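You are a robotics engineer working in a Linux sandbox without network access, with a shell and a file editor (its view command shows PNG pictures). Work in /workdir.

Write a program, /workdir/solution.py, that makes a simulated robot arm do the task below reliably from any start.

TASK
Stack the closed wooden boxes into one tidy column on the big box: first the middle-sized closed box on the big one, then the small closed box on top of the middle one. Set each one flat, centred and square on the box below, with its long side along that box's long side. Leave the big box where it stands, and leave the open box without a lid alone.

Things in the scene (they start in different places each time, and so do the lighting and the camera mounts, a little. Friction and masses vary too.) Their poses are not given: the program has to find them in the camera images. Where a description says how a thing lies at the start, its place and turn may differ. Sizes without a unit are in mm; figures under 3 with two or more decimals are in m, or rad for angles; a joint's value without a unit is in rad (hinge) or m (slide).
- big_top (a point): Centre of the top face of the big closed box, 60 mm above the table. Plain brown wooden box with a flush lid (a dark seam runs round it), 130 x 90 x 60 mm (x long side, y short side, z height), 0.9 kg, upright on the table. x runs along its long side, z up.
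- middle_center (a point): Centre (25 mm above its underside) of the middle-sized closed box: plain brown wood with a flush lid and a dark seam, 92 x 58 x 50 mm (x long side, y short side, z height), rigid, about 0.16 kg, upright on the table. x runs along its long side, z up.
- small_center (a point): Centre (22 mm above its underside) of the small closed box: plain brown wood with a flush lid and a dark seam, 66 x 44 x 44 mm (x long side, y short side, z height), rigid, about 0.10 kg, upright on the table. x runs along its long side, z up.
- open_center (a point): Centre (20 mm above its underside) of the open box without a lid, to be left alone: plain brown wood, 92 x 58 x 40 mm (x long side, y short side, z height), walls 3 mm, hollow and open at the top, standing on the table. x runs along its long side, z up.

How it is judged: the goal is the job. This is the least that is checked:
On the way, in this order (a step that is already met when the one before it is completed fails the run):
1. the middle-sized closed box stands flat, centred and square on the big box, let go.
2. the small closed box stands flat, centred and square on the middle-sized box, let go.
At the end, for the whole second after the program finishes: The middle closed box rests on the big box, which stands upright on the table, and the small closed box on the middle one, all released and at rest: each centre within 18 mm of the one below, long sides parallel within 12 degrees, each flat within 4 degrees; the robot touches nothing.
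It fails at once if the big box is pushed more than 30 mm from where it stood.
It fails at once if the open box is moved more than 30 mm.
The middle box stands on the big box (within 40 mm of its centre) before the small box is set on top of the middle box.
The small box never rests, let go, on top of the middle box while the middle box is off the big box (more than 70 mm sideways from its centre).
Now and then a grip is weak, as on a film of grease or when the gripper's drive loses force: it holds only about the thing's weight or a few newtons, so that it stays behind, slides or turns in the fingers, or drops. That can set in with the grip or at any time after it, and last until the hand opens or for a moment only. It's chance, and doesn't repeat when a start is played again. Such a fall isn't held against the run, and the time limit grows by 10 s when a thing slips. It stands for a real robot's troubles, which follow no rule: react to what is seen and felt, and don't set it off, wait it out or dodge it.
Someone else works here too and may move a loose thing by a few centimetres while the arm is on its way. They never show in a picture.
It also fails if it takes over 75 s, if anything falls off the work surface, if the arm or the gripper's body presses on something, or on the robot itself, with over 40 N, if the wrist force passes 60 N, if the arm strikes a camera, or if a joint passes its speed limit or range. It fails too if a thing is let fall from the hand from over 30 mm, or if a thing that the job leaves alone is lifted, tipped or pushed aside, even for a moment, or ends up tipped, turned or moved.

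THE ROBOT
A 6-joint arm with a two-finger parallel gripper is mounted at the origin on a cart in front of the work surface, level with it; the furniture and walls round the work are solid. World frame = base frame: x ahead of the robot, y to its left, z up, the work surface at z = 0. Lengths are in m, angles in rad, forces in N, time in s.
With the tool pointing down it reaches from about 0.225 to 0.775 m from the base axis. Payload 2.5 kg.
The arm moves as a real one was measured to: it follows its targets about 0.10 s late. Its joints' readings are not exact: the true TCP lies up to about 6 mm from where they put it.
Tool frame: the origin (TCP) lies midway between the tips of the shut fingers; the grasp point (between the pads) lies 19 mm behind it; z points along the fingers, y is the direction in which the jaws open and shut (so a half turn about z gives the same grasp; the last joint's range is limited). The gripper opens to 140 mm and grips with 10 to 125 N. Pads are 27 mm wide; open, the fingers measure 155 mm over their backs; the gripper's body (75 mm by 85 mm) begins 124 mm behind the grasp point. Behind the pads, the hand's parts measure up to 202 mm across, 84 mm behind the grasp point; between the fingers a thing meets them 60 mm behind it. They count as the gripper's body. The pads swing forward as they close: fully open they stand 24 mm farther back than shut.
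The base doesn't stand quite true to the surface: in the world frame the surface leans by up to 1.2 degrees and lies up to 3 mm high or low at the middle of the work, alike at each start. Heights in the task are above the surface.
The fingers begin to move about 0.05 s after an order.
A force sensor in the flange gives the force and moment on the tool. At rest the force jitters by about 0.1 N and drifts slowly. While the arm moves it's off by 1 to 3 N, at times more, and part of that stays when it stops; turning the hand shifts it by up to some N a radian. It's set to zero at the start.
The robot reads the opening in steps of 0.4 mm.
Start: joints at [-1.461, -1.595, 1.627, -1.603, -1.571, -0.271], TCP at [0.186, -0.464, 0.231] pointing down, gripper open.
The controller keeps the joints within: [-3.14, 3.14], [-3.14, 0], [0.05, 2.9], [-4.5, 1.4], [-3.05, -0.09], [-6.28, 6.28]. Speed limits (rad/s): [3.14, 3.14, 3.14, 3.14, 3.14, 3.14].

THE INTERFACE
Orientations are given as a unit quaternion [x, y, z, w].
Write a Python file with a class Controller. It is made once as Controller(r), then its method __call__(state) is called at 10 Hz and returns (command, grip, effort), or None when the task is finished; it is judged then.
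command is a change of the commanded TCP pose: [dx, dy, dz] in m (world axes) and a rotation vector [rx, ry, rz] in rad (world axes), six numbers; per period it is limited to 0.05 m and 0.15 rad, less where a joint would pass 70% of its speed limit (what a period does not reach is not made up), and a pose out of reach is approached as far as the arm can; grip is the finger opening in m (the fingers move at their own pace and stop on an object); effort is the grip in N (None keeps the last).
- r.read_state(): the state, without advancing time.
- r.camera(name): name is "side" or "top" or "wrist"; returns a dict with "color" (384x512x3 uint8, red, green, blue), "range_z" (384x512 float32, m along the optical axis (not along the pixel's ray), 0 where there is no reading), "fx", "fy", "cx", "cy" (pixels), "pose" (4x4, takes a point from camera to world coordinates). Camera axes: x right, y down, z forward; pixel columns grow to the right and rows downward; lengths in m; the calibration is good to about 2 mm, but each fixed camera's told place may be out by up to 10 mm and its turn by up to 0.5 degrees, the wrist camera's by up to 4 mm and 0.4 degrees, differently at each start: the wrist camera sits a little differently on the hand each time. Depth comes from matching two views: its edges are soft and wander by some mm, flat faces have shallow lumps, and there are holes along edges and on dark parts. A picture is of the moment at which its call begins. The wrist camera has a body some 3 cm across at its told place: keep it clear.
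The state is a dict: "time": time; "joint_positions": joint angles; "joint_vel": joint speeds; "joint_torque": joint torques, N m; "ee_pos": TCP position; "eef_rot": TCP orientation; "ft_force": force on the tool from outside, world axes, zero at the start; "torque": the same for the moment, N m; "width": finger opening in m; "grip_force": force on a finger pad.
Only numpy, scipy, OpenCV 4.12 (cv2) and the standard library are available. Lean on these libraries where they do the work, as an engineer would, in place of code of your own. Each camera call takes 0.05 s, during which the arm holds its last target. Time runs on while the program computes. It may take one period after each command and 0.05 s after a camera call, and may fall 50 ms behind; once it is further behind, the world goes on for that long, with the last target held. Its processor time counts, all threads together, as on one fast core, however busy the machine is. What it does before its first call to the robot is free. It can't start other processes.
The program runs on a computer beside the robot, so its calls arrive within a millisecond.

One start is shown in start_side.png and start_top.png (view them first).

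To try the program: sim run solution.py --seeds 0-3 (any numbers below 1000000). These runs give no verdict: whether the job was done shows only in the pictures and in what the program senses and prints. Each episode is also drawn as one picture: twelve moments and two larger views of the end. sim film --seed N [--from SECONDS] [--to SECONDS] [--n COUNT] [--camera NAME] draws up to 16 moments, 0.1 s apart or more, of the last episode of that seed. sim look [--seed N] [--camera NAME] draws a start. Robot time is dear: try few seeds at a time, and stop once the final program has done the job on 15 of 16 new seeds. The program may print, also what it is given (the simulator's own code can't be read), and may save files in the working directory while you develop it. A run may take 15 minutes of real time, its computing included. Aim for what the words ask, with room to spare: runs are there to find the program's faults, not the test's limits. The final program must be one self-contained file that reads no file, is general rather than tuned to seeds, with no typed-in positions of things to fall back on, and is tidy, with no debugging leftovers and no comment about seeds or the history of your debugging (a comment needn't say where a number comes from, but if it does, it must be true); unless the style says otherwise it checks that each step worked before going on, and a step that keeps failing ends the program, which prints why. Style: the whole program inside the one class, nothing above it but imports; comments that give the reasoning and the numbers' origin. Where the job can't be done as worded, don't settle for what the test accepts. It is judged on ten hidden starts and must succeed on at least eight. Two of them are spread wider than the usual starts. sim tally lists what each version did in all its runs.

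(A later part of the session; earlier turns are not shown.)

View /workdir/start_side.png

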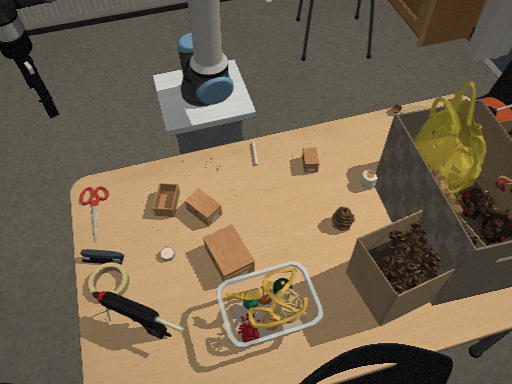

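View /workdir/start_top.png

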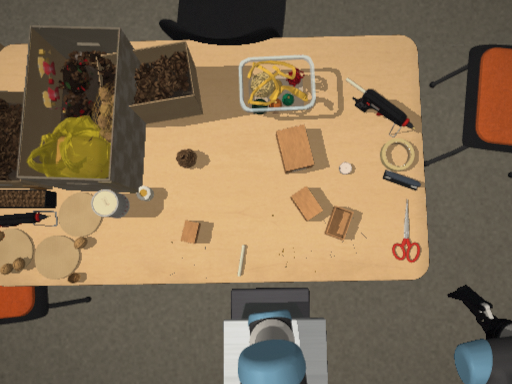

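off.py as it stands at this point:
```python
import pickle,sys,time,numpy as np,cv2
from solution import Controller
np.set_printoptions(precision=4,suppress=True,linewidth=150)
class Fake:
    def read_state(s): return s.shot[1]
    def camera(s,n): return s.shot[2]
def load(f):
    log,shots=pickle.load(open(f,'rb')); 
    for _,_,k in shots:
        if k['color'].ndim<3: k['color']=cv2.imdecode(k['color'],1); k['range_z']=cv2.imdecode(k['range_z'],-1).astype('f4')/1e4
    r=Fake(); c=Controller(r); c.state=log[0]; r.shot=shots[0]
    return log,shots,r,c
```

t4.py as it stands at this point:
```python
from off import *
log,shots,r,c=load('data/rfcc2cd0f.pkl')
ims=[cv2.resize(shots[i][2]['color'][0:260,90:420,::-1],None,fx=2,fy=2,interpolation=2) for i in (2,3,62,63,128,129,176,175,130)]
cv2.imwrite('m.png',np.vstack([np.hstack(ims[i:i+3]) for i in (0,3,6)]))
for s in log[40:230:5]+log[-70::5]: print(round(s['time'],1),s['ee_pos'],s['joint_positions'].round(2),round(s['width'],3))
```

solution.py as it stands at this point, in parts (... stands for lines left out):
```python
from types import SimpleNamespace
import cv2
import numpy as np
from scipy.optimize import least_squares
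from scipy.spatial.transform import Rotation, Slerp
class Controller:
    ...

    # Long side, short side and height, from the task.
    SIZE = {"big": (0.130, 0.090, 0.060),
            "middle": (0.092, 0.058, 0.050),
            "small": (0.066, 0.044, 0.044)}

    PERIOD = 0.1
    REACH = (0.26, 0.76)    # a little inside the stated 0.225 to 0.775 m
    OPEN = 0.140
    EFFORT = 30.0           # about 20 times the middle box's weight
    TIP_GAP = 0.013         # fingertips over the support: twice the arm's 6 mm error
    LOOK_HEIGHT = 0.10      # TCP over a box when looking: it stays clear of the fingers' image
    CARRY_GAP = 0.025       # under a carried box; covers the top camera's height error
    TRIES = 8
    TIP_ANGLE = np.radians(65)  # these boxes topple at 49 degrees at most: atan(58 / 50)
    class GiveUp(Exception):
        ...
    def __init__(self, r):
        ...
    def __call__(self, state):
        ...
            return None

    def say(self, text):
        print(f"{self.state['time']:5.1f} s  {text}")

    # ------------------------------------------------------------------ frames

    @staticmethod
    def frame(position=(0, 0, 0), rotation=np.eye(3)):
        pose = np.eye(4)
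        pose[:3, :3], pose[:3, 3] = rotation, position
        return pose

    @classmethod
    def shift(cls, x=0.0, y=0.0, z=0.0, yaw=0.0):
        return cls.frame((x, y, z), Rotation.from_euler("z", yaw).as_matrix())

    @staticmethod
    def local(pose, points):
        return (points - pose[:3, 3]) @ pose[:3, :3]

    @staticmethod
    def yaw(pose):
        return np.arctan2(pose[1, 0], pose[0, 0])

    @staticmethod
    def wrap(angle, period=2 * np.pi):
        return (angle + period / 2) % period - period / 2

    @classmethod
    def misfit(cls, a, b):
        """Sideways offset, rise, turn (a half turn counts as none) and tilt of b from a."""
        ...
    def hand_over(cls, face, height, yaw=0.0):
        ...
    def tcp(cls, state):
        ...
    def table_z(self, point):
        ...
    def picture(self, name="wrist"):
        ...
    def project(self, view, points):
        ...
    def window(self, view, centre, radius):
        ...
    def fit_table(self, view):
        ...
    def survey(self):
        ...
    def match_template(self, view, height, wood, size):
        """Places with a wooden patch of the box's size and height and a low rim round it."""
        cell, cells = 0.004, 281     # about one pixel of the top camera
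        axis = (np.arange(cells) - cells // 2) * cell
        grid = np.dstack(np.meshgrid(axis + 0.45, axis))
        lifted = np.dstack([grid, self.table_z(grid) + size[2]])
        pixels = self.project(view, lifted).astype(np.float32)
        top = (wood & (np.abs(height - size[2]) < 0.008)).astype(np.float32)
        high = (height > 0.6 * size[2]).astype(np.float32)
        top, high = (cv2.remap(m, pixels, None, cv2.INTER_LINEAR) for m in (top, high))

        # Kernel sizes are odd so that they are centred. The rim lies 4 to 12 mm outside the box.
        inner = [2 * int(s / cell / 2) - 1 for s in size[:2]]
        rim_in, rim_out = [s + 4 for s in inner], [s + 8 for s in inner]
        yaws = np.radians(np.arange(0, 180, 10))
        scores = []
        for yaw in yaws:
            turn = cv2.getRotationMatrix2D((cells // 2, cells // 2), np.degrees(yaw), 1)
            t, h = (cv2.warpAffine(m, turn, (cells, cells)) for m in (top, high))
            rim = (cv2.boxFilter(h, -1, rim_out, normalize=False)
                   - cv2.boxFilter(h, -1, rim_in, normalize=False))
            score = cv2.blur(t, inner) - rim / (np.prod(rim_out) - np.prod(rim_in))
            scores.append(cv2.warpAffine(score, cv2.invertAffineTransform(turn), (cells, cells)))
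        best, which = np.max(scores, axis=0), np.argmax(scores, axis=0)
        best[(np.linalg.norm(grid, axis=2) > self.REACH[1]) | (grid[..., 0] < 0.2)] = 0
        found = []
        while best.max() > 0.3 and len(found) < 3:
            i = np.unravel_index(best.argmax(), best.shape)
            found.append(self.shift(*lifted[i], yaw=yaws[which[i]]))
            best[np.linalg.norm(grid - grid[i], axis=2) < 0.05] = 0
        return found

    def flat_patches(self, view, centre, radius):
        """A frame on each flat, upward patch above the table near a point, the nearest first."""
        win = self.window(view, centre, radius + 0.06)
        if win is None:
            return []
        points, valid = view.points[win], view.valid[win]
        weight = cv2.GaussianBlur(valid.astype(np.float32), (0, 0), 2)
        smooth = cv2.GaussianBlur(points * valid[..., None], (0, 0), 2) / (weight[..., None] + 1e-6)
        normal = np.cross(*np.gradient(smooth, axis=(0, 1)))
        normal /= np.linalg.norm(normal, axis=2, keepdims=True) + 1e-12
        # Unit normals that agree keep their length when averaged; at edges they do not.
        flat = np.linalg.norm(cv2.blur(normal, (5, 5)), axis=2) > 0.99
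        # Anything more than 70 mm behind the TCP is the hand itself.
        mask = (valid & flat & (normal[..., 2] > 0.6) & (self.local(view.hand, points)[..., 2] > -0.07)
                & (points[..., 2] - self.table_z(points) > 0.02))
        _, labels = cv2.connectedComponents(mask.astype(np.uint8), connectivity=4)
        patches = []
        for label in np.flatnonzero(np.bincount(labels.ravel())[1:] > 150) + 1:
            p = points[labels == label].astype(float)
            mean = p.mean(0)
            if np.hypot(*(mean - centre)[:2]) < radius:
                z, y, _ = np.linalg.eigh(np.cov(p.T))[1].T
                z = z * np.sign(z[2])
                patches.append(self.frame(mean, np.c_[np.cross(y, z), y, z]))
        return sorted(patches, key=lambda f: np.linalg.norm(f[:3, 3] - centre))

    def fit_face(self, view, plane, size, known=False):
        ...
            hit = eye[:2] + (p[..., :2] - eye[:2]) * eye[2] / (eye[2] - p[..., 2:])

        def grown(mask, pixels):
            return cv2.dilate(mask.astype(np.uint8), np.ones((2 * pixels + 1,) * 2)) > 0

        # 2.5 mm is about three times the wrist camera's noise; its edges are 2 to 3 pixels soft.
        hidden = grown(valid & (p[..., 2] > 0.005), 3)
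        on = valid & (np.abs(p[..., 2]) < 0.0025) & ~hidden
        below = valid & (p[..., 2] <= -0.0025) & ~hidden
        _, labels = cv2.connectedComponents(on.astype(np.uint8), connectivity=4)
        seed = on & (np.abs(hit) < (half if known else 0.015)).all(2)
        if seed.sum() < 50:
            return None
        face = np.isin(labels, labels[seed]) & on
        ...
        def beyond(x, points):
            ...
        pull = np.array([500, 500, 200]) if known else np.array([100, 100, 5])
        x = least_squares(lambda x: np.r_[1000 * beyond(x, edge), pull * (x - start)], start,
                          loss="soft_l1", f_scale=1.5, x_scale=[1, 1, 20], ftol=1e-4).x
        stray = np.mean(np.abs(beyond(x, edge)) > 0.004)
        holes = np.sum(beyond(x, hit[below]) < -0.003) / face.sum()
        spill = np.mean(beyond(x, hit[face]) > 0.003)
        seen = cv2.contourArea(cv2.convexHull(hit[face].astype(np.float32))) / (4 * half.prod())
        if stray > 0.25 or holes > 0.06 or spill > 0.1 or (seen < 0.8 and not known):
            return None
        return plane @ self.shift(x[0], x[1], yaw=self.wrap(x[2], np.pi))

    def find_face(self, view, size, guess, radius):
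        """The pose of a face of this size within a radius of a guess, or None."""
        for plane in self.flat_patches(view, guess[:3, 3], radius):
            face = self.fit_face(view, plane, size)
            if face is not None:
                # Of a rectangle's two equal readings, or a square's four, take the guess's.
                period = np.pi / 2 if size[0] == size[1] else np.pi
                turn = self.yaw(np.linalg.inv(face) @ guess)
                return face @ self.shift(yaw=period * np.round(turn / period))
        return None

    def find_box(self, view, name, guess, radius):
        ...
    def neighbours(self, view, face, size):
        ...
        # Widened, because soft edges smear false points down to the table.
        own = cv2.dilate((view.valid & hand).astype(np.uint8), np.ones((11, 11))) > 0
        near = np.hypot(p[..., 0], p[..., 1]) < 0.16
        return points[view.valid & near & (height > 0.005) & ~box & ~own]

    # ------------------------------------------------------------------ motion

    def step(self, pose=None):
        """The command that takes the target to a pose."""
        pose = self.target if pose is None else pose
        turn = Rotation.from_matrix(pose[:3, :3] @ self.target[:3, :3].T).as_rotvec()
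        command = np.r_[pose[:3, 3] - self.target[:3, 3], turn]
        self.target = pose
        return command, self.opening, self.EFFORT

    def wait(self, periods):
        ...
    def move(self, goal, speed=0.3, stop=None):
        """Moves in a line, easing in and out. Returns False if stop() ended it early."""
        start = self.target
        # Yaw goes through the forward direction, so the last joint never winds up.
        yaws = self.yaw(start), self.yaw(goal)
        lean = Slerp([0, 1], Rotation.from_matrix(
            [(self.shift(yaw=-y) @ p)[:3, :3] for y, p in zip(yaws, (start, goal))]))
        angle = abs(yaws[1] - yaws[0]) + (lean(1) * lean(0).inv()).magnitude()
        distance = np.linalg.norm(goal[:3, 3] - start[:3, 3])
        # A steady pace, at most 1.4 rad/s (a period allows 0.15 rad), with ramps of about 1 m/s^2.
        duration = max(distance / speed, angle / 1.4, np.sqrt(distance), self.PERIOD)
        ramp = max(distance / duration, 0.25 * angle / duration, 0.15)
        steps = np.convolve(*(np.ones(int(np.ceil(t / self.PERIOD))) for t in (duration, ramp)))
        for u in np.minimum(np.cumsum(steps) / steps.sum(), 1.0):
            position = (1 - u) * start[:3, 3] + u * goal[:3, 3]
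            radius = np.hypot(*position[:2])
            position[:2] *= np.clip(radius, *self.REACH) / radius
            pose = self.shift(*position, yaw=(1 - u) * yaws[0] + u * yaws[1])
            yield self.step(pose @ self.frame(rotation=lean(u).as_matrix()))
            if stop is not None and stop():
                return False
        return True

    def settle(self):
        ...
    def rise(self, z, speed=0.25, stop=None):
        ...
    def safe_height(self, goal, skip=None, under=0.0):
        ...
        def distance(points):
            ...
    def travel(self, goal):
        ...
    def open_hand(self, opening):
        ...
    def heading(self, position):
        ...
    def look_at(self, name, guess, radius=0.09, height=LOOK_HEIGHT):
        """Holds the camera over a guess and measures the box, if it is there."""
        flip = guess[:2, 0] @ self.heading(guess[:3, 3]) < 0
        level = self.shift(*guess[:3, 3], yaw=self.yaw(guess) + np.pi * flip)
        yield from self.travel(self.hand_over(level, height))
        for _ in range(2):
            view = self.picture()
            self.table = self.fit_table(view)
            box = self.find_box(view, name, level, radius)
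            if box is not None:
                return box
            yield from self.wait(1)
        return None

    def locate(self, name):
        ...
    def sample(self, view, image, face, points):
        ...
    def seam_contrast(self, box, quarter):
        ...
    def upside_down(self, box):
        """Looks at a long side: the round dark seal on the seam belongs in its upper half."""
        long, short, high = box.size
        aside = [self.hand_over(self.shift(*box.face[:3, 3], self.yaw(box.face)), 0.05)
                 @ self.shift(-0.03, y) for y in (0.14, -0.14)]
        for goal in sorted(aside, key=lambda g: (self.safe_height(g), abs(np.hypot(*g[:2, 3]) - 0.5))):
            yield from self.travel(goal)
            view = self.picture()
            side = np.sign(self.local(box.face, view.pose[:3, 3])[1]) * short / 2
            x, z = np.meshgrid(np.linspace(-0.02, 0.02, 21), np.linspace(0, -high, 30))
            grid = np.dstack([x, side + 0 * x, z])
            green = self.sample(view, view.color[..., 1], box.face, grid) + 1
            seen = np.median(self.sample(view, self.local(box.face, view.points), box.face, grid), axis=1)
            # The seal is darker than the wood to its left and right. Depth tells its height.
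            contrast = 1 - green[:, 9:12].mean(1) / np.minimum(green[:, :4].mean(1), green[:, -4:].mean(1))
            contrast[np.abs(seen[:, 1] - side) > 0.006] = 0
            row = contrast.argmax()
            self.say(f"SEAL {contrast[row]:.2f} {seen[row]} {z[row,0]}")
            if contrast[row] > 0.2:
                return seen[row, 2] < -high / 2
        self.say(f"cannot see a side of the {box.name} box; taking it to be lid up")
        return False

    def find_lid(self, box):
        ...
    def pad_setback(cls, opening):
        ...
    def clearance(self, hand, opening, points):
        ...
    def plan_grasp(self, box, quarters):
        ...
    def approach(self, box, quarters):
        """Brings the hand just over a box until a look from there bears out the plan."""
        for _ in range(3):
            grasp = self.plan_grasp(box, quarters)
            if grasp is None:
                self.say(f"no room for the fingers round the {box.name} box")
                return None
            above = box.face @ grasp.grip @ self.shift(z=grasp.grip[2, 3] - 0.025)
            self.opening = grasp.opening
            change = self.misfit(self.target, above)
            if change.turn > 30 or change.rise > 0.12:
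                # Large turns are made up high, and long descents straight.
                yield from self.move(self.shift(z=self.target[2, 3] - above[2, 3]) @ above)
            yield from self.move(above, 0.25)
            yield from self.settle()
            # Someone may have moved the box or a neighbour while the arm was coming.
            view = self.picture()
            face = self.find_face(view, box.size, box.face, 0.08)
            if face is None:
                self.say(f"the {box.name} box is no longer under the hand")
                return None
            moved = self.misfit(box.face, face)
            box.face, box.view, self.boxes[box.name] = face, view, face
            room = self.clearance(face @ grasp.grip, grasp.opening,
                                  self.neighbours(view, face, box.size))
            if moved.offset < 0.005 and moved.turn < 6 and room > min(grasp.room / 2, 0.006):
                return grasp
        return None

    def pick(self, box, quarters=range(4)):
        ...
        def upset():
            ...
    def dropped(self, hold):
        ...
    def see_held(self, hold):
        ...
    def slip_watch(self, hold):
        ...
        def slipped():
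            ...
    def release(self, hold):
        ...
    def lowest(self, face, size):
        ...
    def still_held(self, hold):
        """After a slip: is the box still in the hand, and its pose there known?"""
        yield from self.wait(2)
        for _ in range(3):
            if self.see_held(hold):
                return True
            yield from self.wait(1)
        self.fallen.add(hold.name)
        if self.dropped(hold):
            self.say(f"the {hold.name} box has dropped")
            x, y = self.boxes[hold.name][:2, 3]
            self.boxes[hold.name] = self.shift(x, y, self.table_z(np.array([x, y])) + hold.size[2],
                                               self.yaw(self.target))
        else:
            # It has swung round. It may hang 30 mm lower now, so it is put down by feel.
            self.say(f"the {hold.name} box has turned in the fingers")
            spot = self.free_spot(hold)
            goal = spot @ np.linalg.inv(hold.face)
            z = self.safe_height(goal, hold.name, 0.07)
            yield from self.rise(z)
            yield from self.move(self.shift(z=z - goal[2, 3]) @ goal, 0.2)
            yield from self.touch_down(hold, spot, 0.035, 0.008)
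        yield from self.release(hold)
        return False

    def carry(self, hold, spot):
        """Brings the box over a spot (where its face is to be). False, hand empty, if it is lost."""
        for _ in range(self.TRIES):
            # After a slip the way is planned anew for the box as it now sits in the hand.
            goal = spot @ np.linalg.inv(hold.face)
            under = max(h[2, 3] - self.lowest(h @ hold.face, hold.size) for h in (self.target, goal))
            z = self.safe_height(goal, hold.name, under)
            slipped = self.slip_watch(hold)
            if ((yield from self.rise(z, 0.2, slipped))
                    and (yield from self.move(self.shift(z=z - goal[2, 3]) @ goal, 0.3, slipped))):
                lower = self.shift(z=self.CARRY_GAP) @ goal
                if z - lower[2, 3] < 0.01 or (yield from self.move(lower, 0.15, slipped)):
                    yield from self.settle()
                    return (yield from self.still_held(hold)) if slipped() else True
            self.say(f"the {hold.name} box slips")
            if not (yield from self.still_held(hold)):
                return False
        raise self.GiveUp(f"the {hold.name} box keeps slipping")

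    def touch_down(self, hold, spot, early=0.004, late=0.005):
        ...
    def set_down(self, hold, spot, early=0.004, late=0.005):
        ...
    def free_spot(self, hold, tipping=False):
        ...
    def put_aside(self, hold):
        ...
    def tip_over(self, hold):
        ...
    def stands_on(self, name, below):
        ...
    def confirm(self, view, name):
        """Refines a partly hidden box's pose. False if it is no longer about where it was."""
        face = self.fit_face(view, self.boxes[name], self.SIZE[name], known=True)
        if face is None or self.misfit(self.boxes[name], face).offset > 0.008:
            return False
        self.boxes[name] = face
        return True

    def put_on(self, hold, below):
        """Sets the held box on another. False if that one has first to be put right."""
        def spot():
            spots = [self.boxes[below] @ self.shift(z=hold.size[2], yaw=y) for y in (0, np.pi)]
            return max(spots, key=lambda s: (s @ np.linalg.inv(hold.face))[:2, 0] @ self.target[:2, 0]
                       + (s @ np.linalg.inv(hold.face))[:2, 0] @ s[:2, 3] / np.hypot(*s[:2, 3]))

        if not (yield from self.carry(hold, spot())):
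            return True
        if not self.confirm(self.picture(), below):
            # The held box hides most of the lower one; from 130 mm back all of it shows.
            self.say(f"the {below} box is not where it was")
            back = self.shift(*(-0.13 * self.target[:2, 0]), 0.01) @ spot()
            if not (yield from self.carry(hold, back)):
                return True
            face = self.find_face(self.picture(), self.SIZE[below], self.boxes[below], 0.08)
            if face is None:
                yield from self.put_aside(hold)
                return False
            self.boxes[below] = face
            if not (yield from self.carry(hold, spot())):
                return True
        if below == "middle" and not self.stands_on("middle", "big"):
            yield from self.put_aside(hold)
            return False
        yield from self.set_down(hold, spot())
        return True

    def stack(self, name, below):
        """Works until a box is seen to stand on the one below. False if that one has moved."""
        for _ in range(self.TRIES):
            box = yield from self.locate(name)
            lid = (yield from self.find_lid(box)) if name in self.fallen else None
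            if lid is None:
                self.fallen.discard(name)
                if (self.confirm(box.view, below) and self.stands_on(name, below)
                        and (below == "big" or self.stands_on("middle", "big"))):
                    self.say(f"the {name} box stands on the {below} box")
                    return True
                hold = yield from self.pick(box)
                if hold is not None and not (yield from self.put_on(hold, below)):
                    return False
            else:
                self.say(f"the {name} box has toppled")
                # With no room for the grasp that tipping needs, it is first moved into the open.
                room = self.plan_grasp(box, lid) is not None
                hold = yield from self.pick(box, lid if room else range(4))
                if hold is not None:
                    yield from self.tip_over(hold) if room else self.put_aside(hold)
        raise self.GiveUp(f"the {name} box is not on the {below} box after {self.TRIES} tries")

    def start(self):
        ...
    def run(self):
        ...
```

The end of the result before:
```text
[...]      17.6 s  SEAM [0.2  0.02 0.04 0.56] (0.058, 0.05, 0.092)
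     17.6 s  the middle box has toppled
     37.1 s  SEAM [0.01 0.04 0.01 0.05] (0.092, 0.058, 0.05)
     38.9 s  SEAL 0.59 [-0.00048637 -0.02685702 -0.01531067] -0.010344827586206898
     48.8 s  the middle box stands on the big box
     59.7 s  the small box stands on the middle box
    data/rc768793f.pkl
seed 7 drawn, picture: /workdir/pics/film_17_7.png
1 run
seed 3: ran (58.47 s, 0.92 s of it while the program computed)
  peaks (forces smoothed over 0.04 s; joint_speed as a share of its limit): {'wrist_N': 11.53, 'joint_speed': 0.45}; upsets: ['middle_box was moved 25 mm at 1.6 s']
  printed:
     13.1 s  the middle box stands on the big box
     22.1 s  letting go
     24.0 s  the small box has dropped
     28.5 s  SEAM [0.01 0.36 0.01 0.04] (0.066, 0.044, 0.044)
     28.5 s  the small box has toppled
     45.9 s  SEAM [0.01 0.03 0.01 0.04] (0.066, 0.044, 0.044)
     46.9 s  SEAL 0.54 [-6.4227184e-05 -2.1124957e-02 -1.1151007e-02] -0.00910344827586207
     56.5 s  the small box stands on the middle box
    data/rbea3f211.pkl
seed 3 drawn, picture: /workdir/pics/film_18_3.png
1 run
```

```bash
cd /workdir; cat > t7.py <<'E'
from off import *
ims=[]
for f,ts in (('rfcc2cd0f',(14,15,16.5)),('radf5d16c',(20.25,29.4,40))):
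    log,shots,r,c=load('data/%s.pkl'%f)
    for t in ts:
        i=min(i for i,s in enumerate(shots) if s[1]['time']>=t); print(i,shots[i][1]['time']); ims.append(shots[i][2]['color'][...,::-1])
cv2.imwrite('m.png',np.vstack([np.hstack(ims[:3]),np.hstack(ims[3:])]))
E
python3 t7.py; sim film --seed 4 --from 32 --to 40 --n 12 --camera side
```

View /workdir/m.png

View /workdir/pics/film_16_6.png

```text
36 14.7417
38 15.7417
40 17.0167
70 20.3583
92 29.5583
133 40.1667
picture: /workdir/pics/part_2_4.png
```

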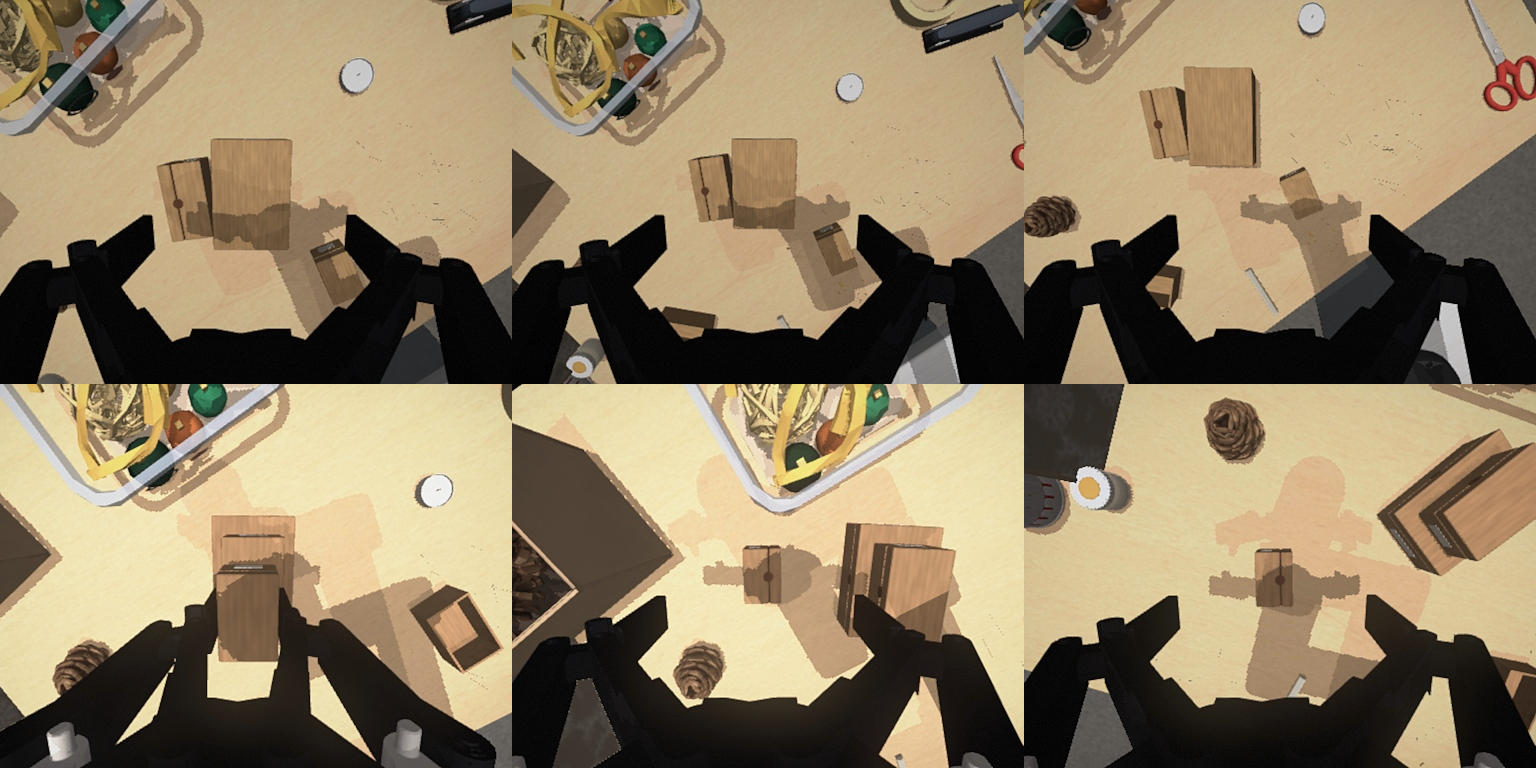

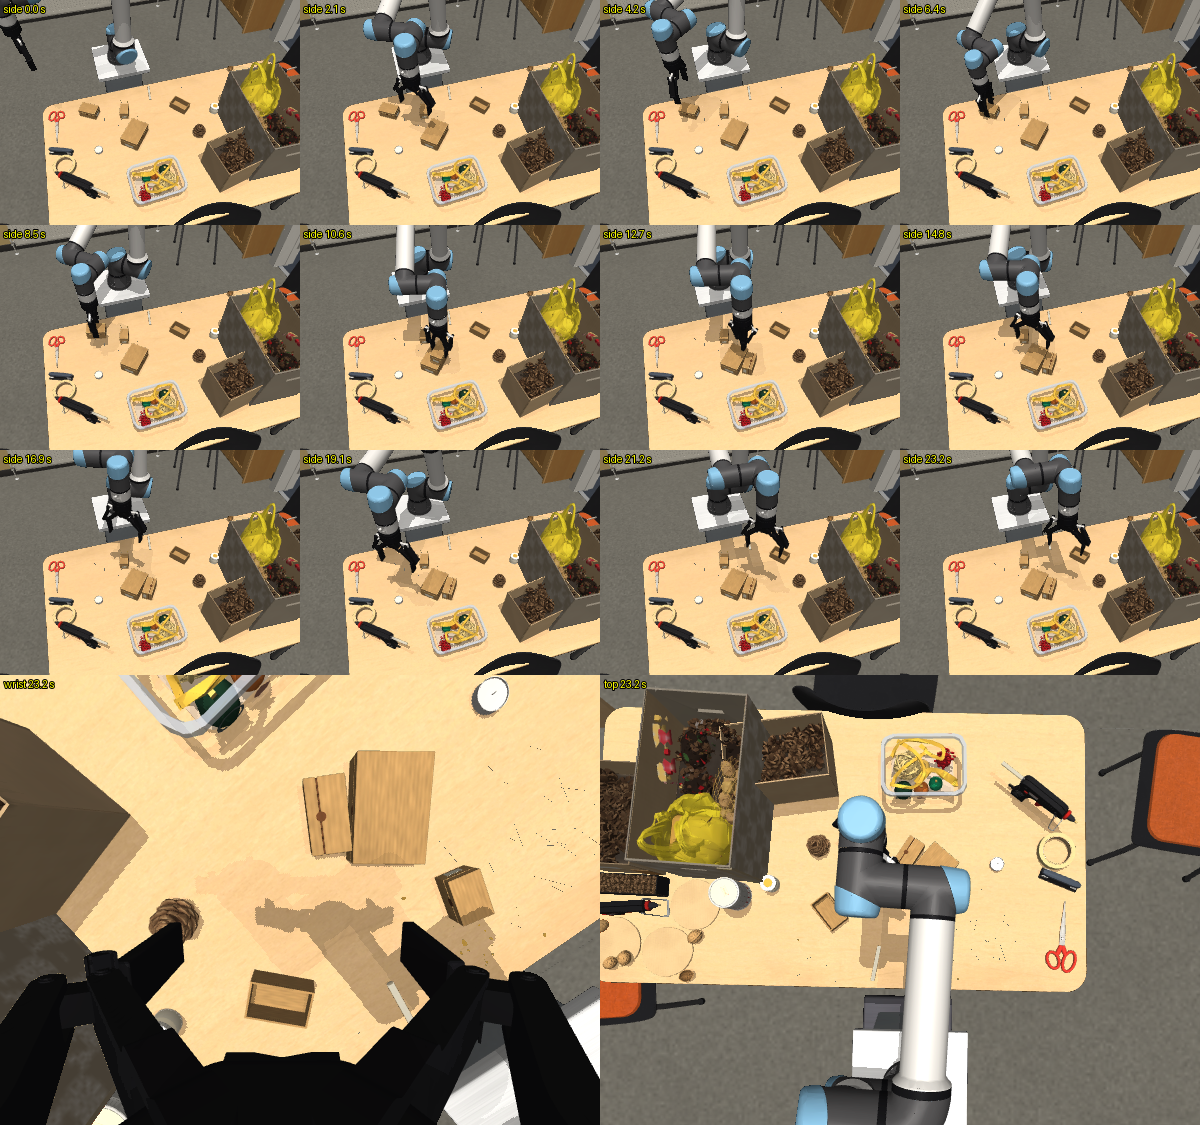

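```bash
cd /workdir; python3 - <<'E'
s=open('solution.py').read()
def rep(a,b):
    global s
    assert s.count(a)==1,a
    s=s.replace(a,b)
rep('''    def flat_patches(self, view, centre, radius):''','''    def off_big_top(self, points, size):
        """Leaves out the big box's top, which would merge with a box as high lying against it."""
        if size == self.SIZE["big"] or "big" not in self.boxes:
            return True
        half = [self.SIZE["big"][0] / 2 + 0.005, self.SIZE["big"][1] / 2 + 0.005, 0.01]
        return (np.abs(self.local(self.boxes["big"], points)) > half).any(-1)

    def flat_patches(self, view, size, centre, radius):''')
rep("self.table_z(points) > 0.02))","self.table_z(points) > 0.02) & self.off_big_top(points, size))")
rep("self.flat_patches(view, guess","self.flat_patches(view, size, guess")
rep("on = valid & (np.abs(p[..., 2]) < 0.0025) & ~hidden","on = valid & (np.abs(p[..., 2]) < 0.0025) & ~hidden & self.off_big_top(view.points[win], size)")
open('solution.py','w').write(s)
E
cat > t8.py <<'E'
from off import *
import solution
src=open('solution.py').read().replace("        if stray > 0.25","        print('     q',np.array([stray,holes,spill,seen,len(edge)]),x)\n        if stray > 0.25"); exec(src)
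log,shots,r,c0=load('data/rfcc2cd0f.pkl'); c=Controller(r); c.state=log[0]; c.start()
r.shot=shots[1]; v=c.picture(); c.table=c.fit_table(v); B=c.find_box(v,'big',c.boxes['big'],.1).face; c.fallen={'middle'}
for i in range(36,len(shots),2):
    r.shot=shots[i]; v=c.picture(); c.table=c.fit_table(v); b=c.find_box(v,'middle',B,.15); print(i,b and (b.size,b.face[:3,3]))
log,shots,r,c0=load('data/radf5d16c.pkl'); c=Controller(r); c.state=log[0]; c.start()
r.shot=shots[1]; v=c.picture(); c.table=c.fit_table(v); B=c.find_box(v,'big',c.boxes['big'],.1).face
i=max(i for i,s in enumerate(shots) if s[1]['time']<12.95); r.shot=shots[i]; v=c.picture(); M=c.find_box(v,'middle',B,.1).face
for i in range(66,73):
    r.shot=shots[i]; v=c.picture(); f=c.fit_face(v,M,c.SIZE['middle'],True); print(i,shots[i][1]['time'],f is not None and c.misfit(M,f))
E
python3 t8.py
```

```text
     q [  0.       0.       0.       1.0445 384.    ] [-0.0026 -0.      0.0147]
     q [  0.2042   0.02     0.       0.8881 240.    ] [-0.001   0.0004  3.198 ]
     q [  0.       0.       0.       1.0425 240.    ] [-0.0008  0.0011  3.1217]
36 ((0.092, 0.05, 0.058), array([0.6307, 0.0182, 0.0575]))
     q [  0.2189   0.0161   0.       0.9001 201.    ] [-0.0002  0.0004  3.1378]
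     q [  0.       0.       0.0005   1.0566 201.    ] [-0.      0.0015  3.0807]
38 ((0.092, 0.05, 0.058), array([0.6308, 0.0188, 0.0575]))
     q [  0.2463   0.022    0.       0.8834 203.    ] [-0.0008  0.0007  3.1712]
     q [  0.       0.       0.       1.0371 203.    ] [-0.0005  0.0017  3.0799]
40 ((0.092, 0.05, 0.058), array([0.6296, 0.0214, 0.057 ]))
42 None
     q [  0.2595   0.0771   0.       0.8598 185.    ] [-0.0005 -0.0023  3.0938]
     q [  0.       0.       0.       1.0094 185.    ] [-0.0001  0.0009  3.1031]
44 ((0.092, 0.05, 0.058), array([0.6324, 0.0158, 0.0584]))
     q [  0.3257   0.0312   0.       0.8907 218.    ] [0.0001 0.0007 3.1719]
     q [  0.       0.       0.       1.0456 218.    ] [0.0001 0.0009 3.1103]
46 ((0.092, 0.05, 0.058), array([0.6335, 0.0191, 0.0562]))
     q [  0.       0.       0.       1.0365 416.    ] [-0.0028  0.      3.1385]
     q [  0.       0.       0.       1.0611 242.    ] [-0.002   0.0001  3.1387]
     q [  0.       0.       0.       0.8756 239.    ] [ 0.0011  0.0001 -0.0095]
66 19.6583 namespace(offset=np.float64(0.00106002864315407), rise=np.float64(-0.0004854125781886681), turn=np.float64(0.5442155197082246), tilt=np.float64(0.0))
     q [  0.       0.       0.       0.6767 207.    ] [ 0.0006 -0.     -0.0105]
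67 19.8083 namespace(offset=np.float64(0.0005662406421408944), rise=np.float64(-0.00036726348252487384), turn=np.float64(0.6004842269432948), tilt=np.float64(0.0))
     q [  0.       0.       0.       0.4295 158.    ] [-0.0001  0.0002 -0.0123]
68 19.9583 namespace(offset=np.float64(0.000184765139822282), rise=np.float64(-0.0002742213654498421), turn=np.float64(0.7060264135604317), tilt=np.float64(0.0))
     q [  0.       0.       0.       0.2994 126.    ] [-0.0002 -0.0002 -0.0014]
69 20.1083 namespace(offset=np.float64(0.0002527369709384895), rise=np.float64(-0.0002607152377352151), turn=np.float64(0.0829891014518266), tilt=np.float64(0.0))
     q [  0.       0.       0.       0.2697 115.    ] [-0.0008  0.001  -0.0051]
70 20.3583 namespace(offset=np.float64(0.0012458397329691542), rise=np.float64(-9.021990165607174e-05), turn=np.float64(0.29404954964769714), tilt=np.float64(0.0))
     q [  0.       0.       0.       0.2692 114.    ] [-0.0006  0.0004 -0.0009]
71 20.4083 namespace(offset=np.float64(0.000667250321737958), rise=np.float64(-9.38299276609933e-05), turn=np.float64(0.05138431022495392), tilt=np.float64(0.0))
     q [  0.       0.       0.       0.2921 127.    ] [-0.0003  0.0006 -0.0001]
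72 20.5583 namespace(offset=np.float64(0.0006415097412895772), rise=np.float64(-0.0001234953300019298), turn=np.float64(0.005662434699864885), tilt=np.float64(0.0))
```

```bash
cd /workdir; python3 - <<'E'
s=open('solution.py').read()
def rep(a,b):
    global s
    assert s.count(a)==1,a
    s=s.replace(a,b)
rep("stray > 0.25","stray > 0.12")
rep("""                if (self.confirm(box.view, below) and self.stands_on(name, below)
                        and (below == "big" or self.stands_on("middle", "big"))):
""","""                if (self.misfit(self.boxes[below], box.face).offset < 0.03
                        and self.confirm(box.view, below) and self.stands_on(name, below)
                        and self.in_place(box.view, below)):
""")
rep('''    def put_on(self''','''    def in_place(self, view, below):
        """Is the box to be built on itself still where it belongs? One picture compares both."""
        if below == "big":
            return True
        self.confirm(view, "big")
        return self.stands_on("middle", "big")

    def put_on(self''')
rep("        if not self.confirm(self.picture(), below):","        view = self.picture()\n        if not self.confirm(view, below):")
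rep("            face = self.find_face(self.picture(), self.SIZE[below],","            view = self.picture()\n            face = self.find_face(view, self.SIZE[below],")
rep("""        if below == "middle" and not self.stands_on("middle", "big"):""","""        if not self.in_place(view, below):""")
open('solution.py','w').write(s)
E
run(){ (cat solution.py devtail.py exp2.py; echo "CASE=$1") > dev.py; sim run dev.py --seeds $2; }
run "('middle',0,.052,0)" 6;  run "('small',.03,-.02,.6)" 4; run "('middle',.05,-.04,.8)" 2
```

```text
seed 6: ran (53.23 s, 1.38 s of it while the program computed)
  peaks (forces smoothed over 0.04 s; joint_speed as a share of its limit): {'wrist_N': 11.26, 'joint_speed': 0.47}
  printed:
     11.2 s  letting go
     13.1 s  the middle box has dropped
     14.7 s  SEAM [0.02 0.53 0.02 0.04] (0.092, 0.05, 0.058)
     14.7 s  the middle box has toppled
     30.4 s  SEAM [0.01 0.04 0.03 0.04] (0.092, 0.058, 0.05)
     31.5 s  SEAL 0.71 [-0.00035428  0.02642551 -0.01884684] -0.015517241379310346
     41.3 s  the middle box stands on the big box
     50.8 s  the small box stands on the middle box
    data/rfcc2cd0f.pkl
seed 6 drawn, picture: /workdir/pics/film_19_6.png
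1 run
seed 4: ran (37.28 s, 0.62 s of it while the program computed)
  peaks (forces smoothed over 0.04 s; joint_speed as a share of its limit): {'wrist_N': 9.86, 'joint_speed': 0.4}
  printed:
     12.6 s  the middle box stands on the big box
     18.0 s  the small box slips
     22.2 s  letting go
     24.1 s  the small box has dropped
     25.9 s  SEAM [0.01 0.05 0.01 0.04] (0.066, 0.044, 0.044)
     27.0 s  SEAL 0.54 [ 0.00026782  0.02224161 -0.01609169] -0.016689655172413793
     35.5 s  the small box stands on the middle box
    data/radf5d16c.pkl
seed 4 drawn, picture: /workdir/pics/film_20_4.png
1 run
seed 2: ran (68.25 s, 1.2 s of it while the program computed)
  peaks (forces smoothed over 0.04 s; joint_speed as a share of its limit): {'wrist_N': 59.96, 'joint_speed': 0.42}; upsets: ['middle_box was moved 19 mm at 3.4 s']
  printed:
     10.3 s  letting go
     12.2 s  the middle box has dropped
     15.8 s  SEAM [0.07 0.02 0.03 0.63] (0.058, 0.05, 0.092)
     15.8 s  the middle box has toppled
     20.4 s  the fingers did not close on the middle box
     23.4 s  SEAM [0.06 0.02 0.03 0.57] (0.058, 0.05, 0.092)
     23.4 s  the middle box has toppled
     27.9 s  the fingers did not close on the middle box
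     30.9 s  SEAM [0.07 0.02 0.04 0.58] (0.058, 0.05, 0.092)
     30.9 s  the middle box has toppled
     35.4 s  the fingers did not close on the middle box
     38.5 s  SEAM [0.07 0.02 0.03 0.61] (0.058, 0.05, 0.092)
     38.5 s  the middle box has toppled
     43.0 s  the fingers did not close on the middle box
     46.1 s  SEAM [0.06 0.02 0.03 0.64] (0.058, 0.05, 0.092)
     46.1 s  the middle box has toppled
     50.6 s  the fingers did not close on the middle box
     53.6 s  SEAM [0.07 0.02 0.03 0.62] (0.058, 0.05, 0.092)
     53.6 s  the middle box has toppled
     58.1 s  the fingers did not close on the middle box
     61.2 s  SEAM [0.06 0.02 0.03 0.63] (0.058, 0.05, 0.092)
     61.2 s  the middle box has toppled
     65.8 s  the fingers did not close on the middle box
     66.7 s  giving up: the middle box is not on the big box after 8 tries
    data/rfccba077.pkl
seed 2 drawn, picture: /workdir/pics/film_21_2.png
1 run
```

```bash
cd /workdir; cat > t7.py <<'E'
from off import *
ims=[]
log,shots,r,c=load('data/rfccba077.pkl')
for t in (15.7,18.2,20.3):
    i=min(i for i,s in enumerate(shots) if s[1]['time']>=t); print(i,shots[i][1]['time']); ims.append(shots[i][2]['color'][...,::-1])
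cv2.imwrite('m.png',np.hstack(ims))
for s in log:
    if 18<s['time']<21.5: print(round(s['time'],2),s['ee_pos'],round(s['width'],4),round(s['grip_force'],1),s['ft_force'].round(1))
E
python3 t7.py
```

View /workdir/m.png

```text
32 15.825
33 18.2583
43 23.3583
18.06 [ 0.732  -0.2036  0.1231] 0.082 0.0 [ 0.3  0.7 -0. ]
18.16 [ 0.732  -0.2036  0.1176] 0.082 0.0 [ 0.8  0.7 -0.3]
18.26 [ 0.7321 -0.2037  0.1169] 0.082 0.0 [0.6 1.1 0.9]
18.41 [ 0.7323 -0.2037  0.1158] 0.082 0.0 [0.3 1.1 1.3]
18.56 [ 0.7324 -0.2037  0.1094] 0.082 0.0 [0.3 1.3 1.3]
18.71 [ 0.7324 -0.2035  0.099 ] 0.082 0.0 [0.2 1.1 1.5]
18.86 [ 0.7324 -0.2033  0.0885] 0.082 0.0 [0.6 1.2 1.2]
19.01 [ 0.7325 -0.2031  0.0779] 0.082 0.0 [0.  0.9 0.7]
19.16 [ 0.7325 -0.203   0.0674] 0.082 0.0 [-0.   1.2  1.7]
19.31 [ 0.7326 -0.2028  0.0569] 0.082 0.0 [0.5 0.6 1.4]
19.46 [ 0.7326 -0.2026  0.0464] 0.082 0.0 [0.6 0.9 0.8]
19.61 [ 0.7325 -0.2024  0.037 ] 0.082 0.0 [0.1 0.4 0.6]
19.76 [ 0.7324 -0.2023  0.0328] 0.082 0.0 [0.5 0.5 0.4]
19.86 [ 0.7325 -0.2024  0.0327] 0.0722 0.0 [0.4 0.5 0.1]
19.96 [ 0.7326 -0.2024  0.0327] 0.0473 0.0 [0.5 0.8 0.3]
20.06 [ 0.7326 -0.2024  0.0328] 0.0223 0.0 [0.4 0.8 0.3]
20.16 [ 0.7326 -0.2024  0.0327] 0.0008 0.0 [0.4 0.7 0.3]
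20.26 [ 0.7326 -0.2024  0.0328] 0.0 0.0 [0.3 0.5 0.5]
20.36 [ 0.7326 -0.2024  0.0328] 0.0 0.0 [0.3 0.7 0.4]
20.46 [ 0.7326 -0.2024  0.0328] 0.0098 0.0 [0.4 0.8 0.3]
20.56 [ 0.7326 -0.2024  0.0328] 0.0348 0.0 [0.5 0.8 0.5]
20.66 [ 0.7326 -0.2024  0.0328] 0.0597 0.0 [0.4 0.7 0.3]
20.76 [ 0.7326 -0.2024  0.0328] 0.0813 0.0 [0.3 0.8 0.4]
20.86 [ 0.7323 -0.2022  0.0349] 0.082 0.0 [ 0.1  0.2 -1.7]
20.96 [ 0.7322 -0.2022  0.0459] 0.082 0.0 [ 1.1 -0.  -1.6]
21.06 [ 0.7326 -0.2023  0.0648] 0.082 0.0 [0.4 1.5 0. ]
21.16 [ 0.733  -0.2024  0.0827] 0.082 0.0 [-0.2  0.6  0. ]
21.26 [ 0.7328 -0.2023  0.0932] 0.082 0.0 [-0.2  1.6 -0.1]
21.36 [ 0.7325 -0.2022  0.1018] 0.082 0.0 [-0.2  1.1 -0.9]
21.46 [ 0.7325 -0.2022  0.1161] 0.082 0.0 [-0.   0.3 -1.3]
```

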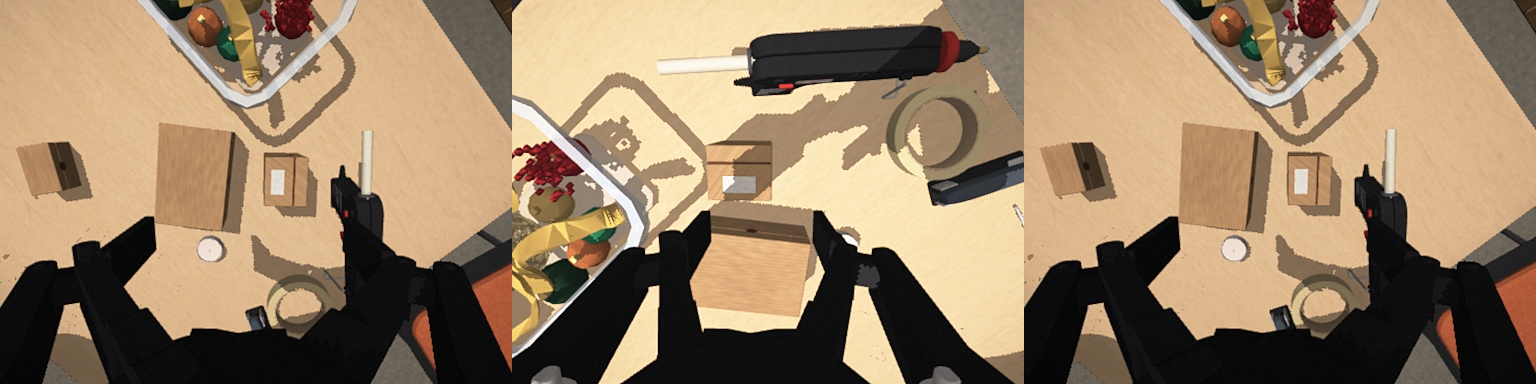

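```bash
cd /workdir; python3 - <<'E'
from off import *
log,shots,r,c=load('data/rfccba077.pkl')
for s in log:
    if np.linalg.norm(s['ft_force'])>7: print(round(s['time'],2),s['ee_pos'],round(s['width'],4),round(s['grip_force'],1),s['ft_force'].round(1))
s=open('solution.py').read()
def rep(a,b):
    global s
    assert s.count(a)==1,a
    s=s.replace(a,b)
rep("    REACH = (0.26, 0.76)    # a little inside the stated 0.225 to 0.775 m\n","    MIN_RADIUS = 0.26       # a little outside the stated 0.225 m\n")
rep("best[(np.linalg.norm(grid, axis=2) > self.REACH[1]) | (grid[..., 0] < 0.2)] = 0","best[(np.linalg.norm(grid, axis=2) > self.reach(0.2)) | (grid[..., 0] < 0.2)] = 0")
rep("np.clip(radius, *self.REACH)","np.clip(radius, self.MIN_RADIUS, self.reach(position[2]))")
rep('''    def step(self''','''    @staticmethod
    def reach(z):
        """How far from the base axis the TCP can point down at a height, the elbow still bent.

        The joint and TCP readings fit a UR5e: shoulder 0.163 m high, links 0.817 m in all
        (0.79 m of it used), wrist offsets 0.100 m ahead and 0.133 m left, 0.343 m to the TCP.
        """
        return np.hypot(np.sqrt(max(0.79 ** 2 - (z + 0.343 - 0.163) ** 2, 0)) + 0.100, 0.133)

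    def step(self''')
rep("""            # Someone may have moved the box or a""","""            if np.linalg.norm(self.state["ee_pos"] - above[:3, 3]) > 0.003:
                raise self.GiveUp(f"the {box.name} box is out of reach")
            # Someone may have moved the box or a""")
rep("""        goal = spot @ np.linalg.inv(hold.face)
        yield from self.move(self.shift(z=early)""","""        goal = spot @ np.linalg.inv(hold.face)
        yield from self.move(self.shift(z=early)""")
open('solution.py','w').write(s)
E
run(){ (cat solution.py devtail.py exp2.py; echo "CASE=$1") > dev.py; sim run dev.py --seeds $2; }
run "('middle',.05,-.04,.8)" 2
```

```text
10.62 [ 0.7441 -0.1367  0.078 ] 0.1164 15.4 [-42.3  -8.8  -8.9]
10.72 [ 0.7396 -0.1387  0.0746] 0.1376 18.6 [-32.  -25.6 -16. ]
10.82 [ 0.7438 -0.1399  0.0768] 0.1395 12.0 [-20.2 -21.3 -16.1]
10.92 [ 0.7439 -0.1399  0.0768] 0.1395 12.0 [-21.1 -21.3 -15.7]
11.02 [ 0.7461 -0.1399  0.0798] 0.13 11.2 [ 15.1 -21.  -11.7]
seed 2: ran (24.85 s, 1.1 s of it while the program computed)
  peaks (forces smoothed over 0.04 s; joint_speed as a share of its limit): {'wrist_N': 49.51, 'joint_speed': 0.44}; upsets: ['middle_box was moved 19 mm at 3.2 s']
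  printed:
     10.1 s  letting go
     12.0 s  the middle box has dropped
     18.2 s  SEAM [0.06 0.03 0.03 0.24] (0.058, 0.05, 0.092)
     18.2 s  the middle box has toppled
     18.2 s  no room for the fingers round the middle box
     19.1 s  SEAM [0.07 0.03 0.03 0.26] (0.058, 0.05, 0.092)
     19.1 s  the middle box has toppled
     19.1 s  no room for the fingers round the middle box
     19.8 s  SEAM [0.07 0.03 0.03 0.25] (0.058, 0.05, 0.092)
     19.8 s  the middle box has toppled
     19.8 s  no room for the fingers round the middle box
     20.7 s  SEAM [0.07 0.02 0.03 0.25] (0.058, 0.05, 0.092)
     20.7 s  the middle box has toppled
     20.7 s  no room for the fingers round the middle box
     21.5 s  SEAM [0.06 0.03 0.03 0.26] (0.058, 0.05, 0.092)
     21.5 s  the middle box has toppled
     21.5 s  no room for the fingers round the middle box
     22.4 s  SEAM [0.06 0.02 0.03 0.24] (0.058, 0.05, 0.092)
     22.4 s  the middle box has toppled
     22.4 s  no room for the fingers round the middle box
     23.2 s  SEAM [0.07 0.02 0.03 0.25] (0.058, 0.05, 0.092)
     23.2 s  the middle box has toppled
     23.2 s  no room for the fingers round the middle box
     23.2 s  giving up: the middle box is not on the big box after 8 tries
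    data/rfccba077.pkl
seed 2 drawn, picture: /workdir/pics/film_22_2.png
1 run
```

View /workdir/pics/film_22_2.png

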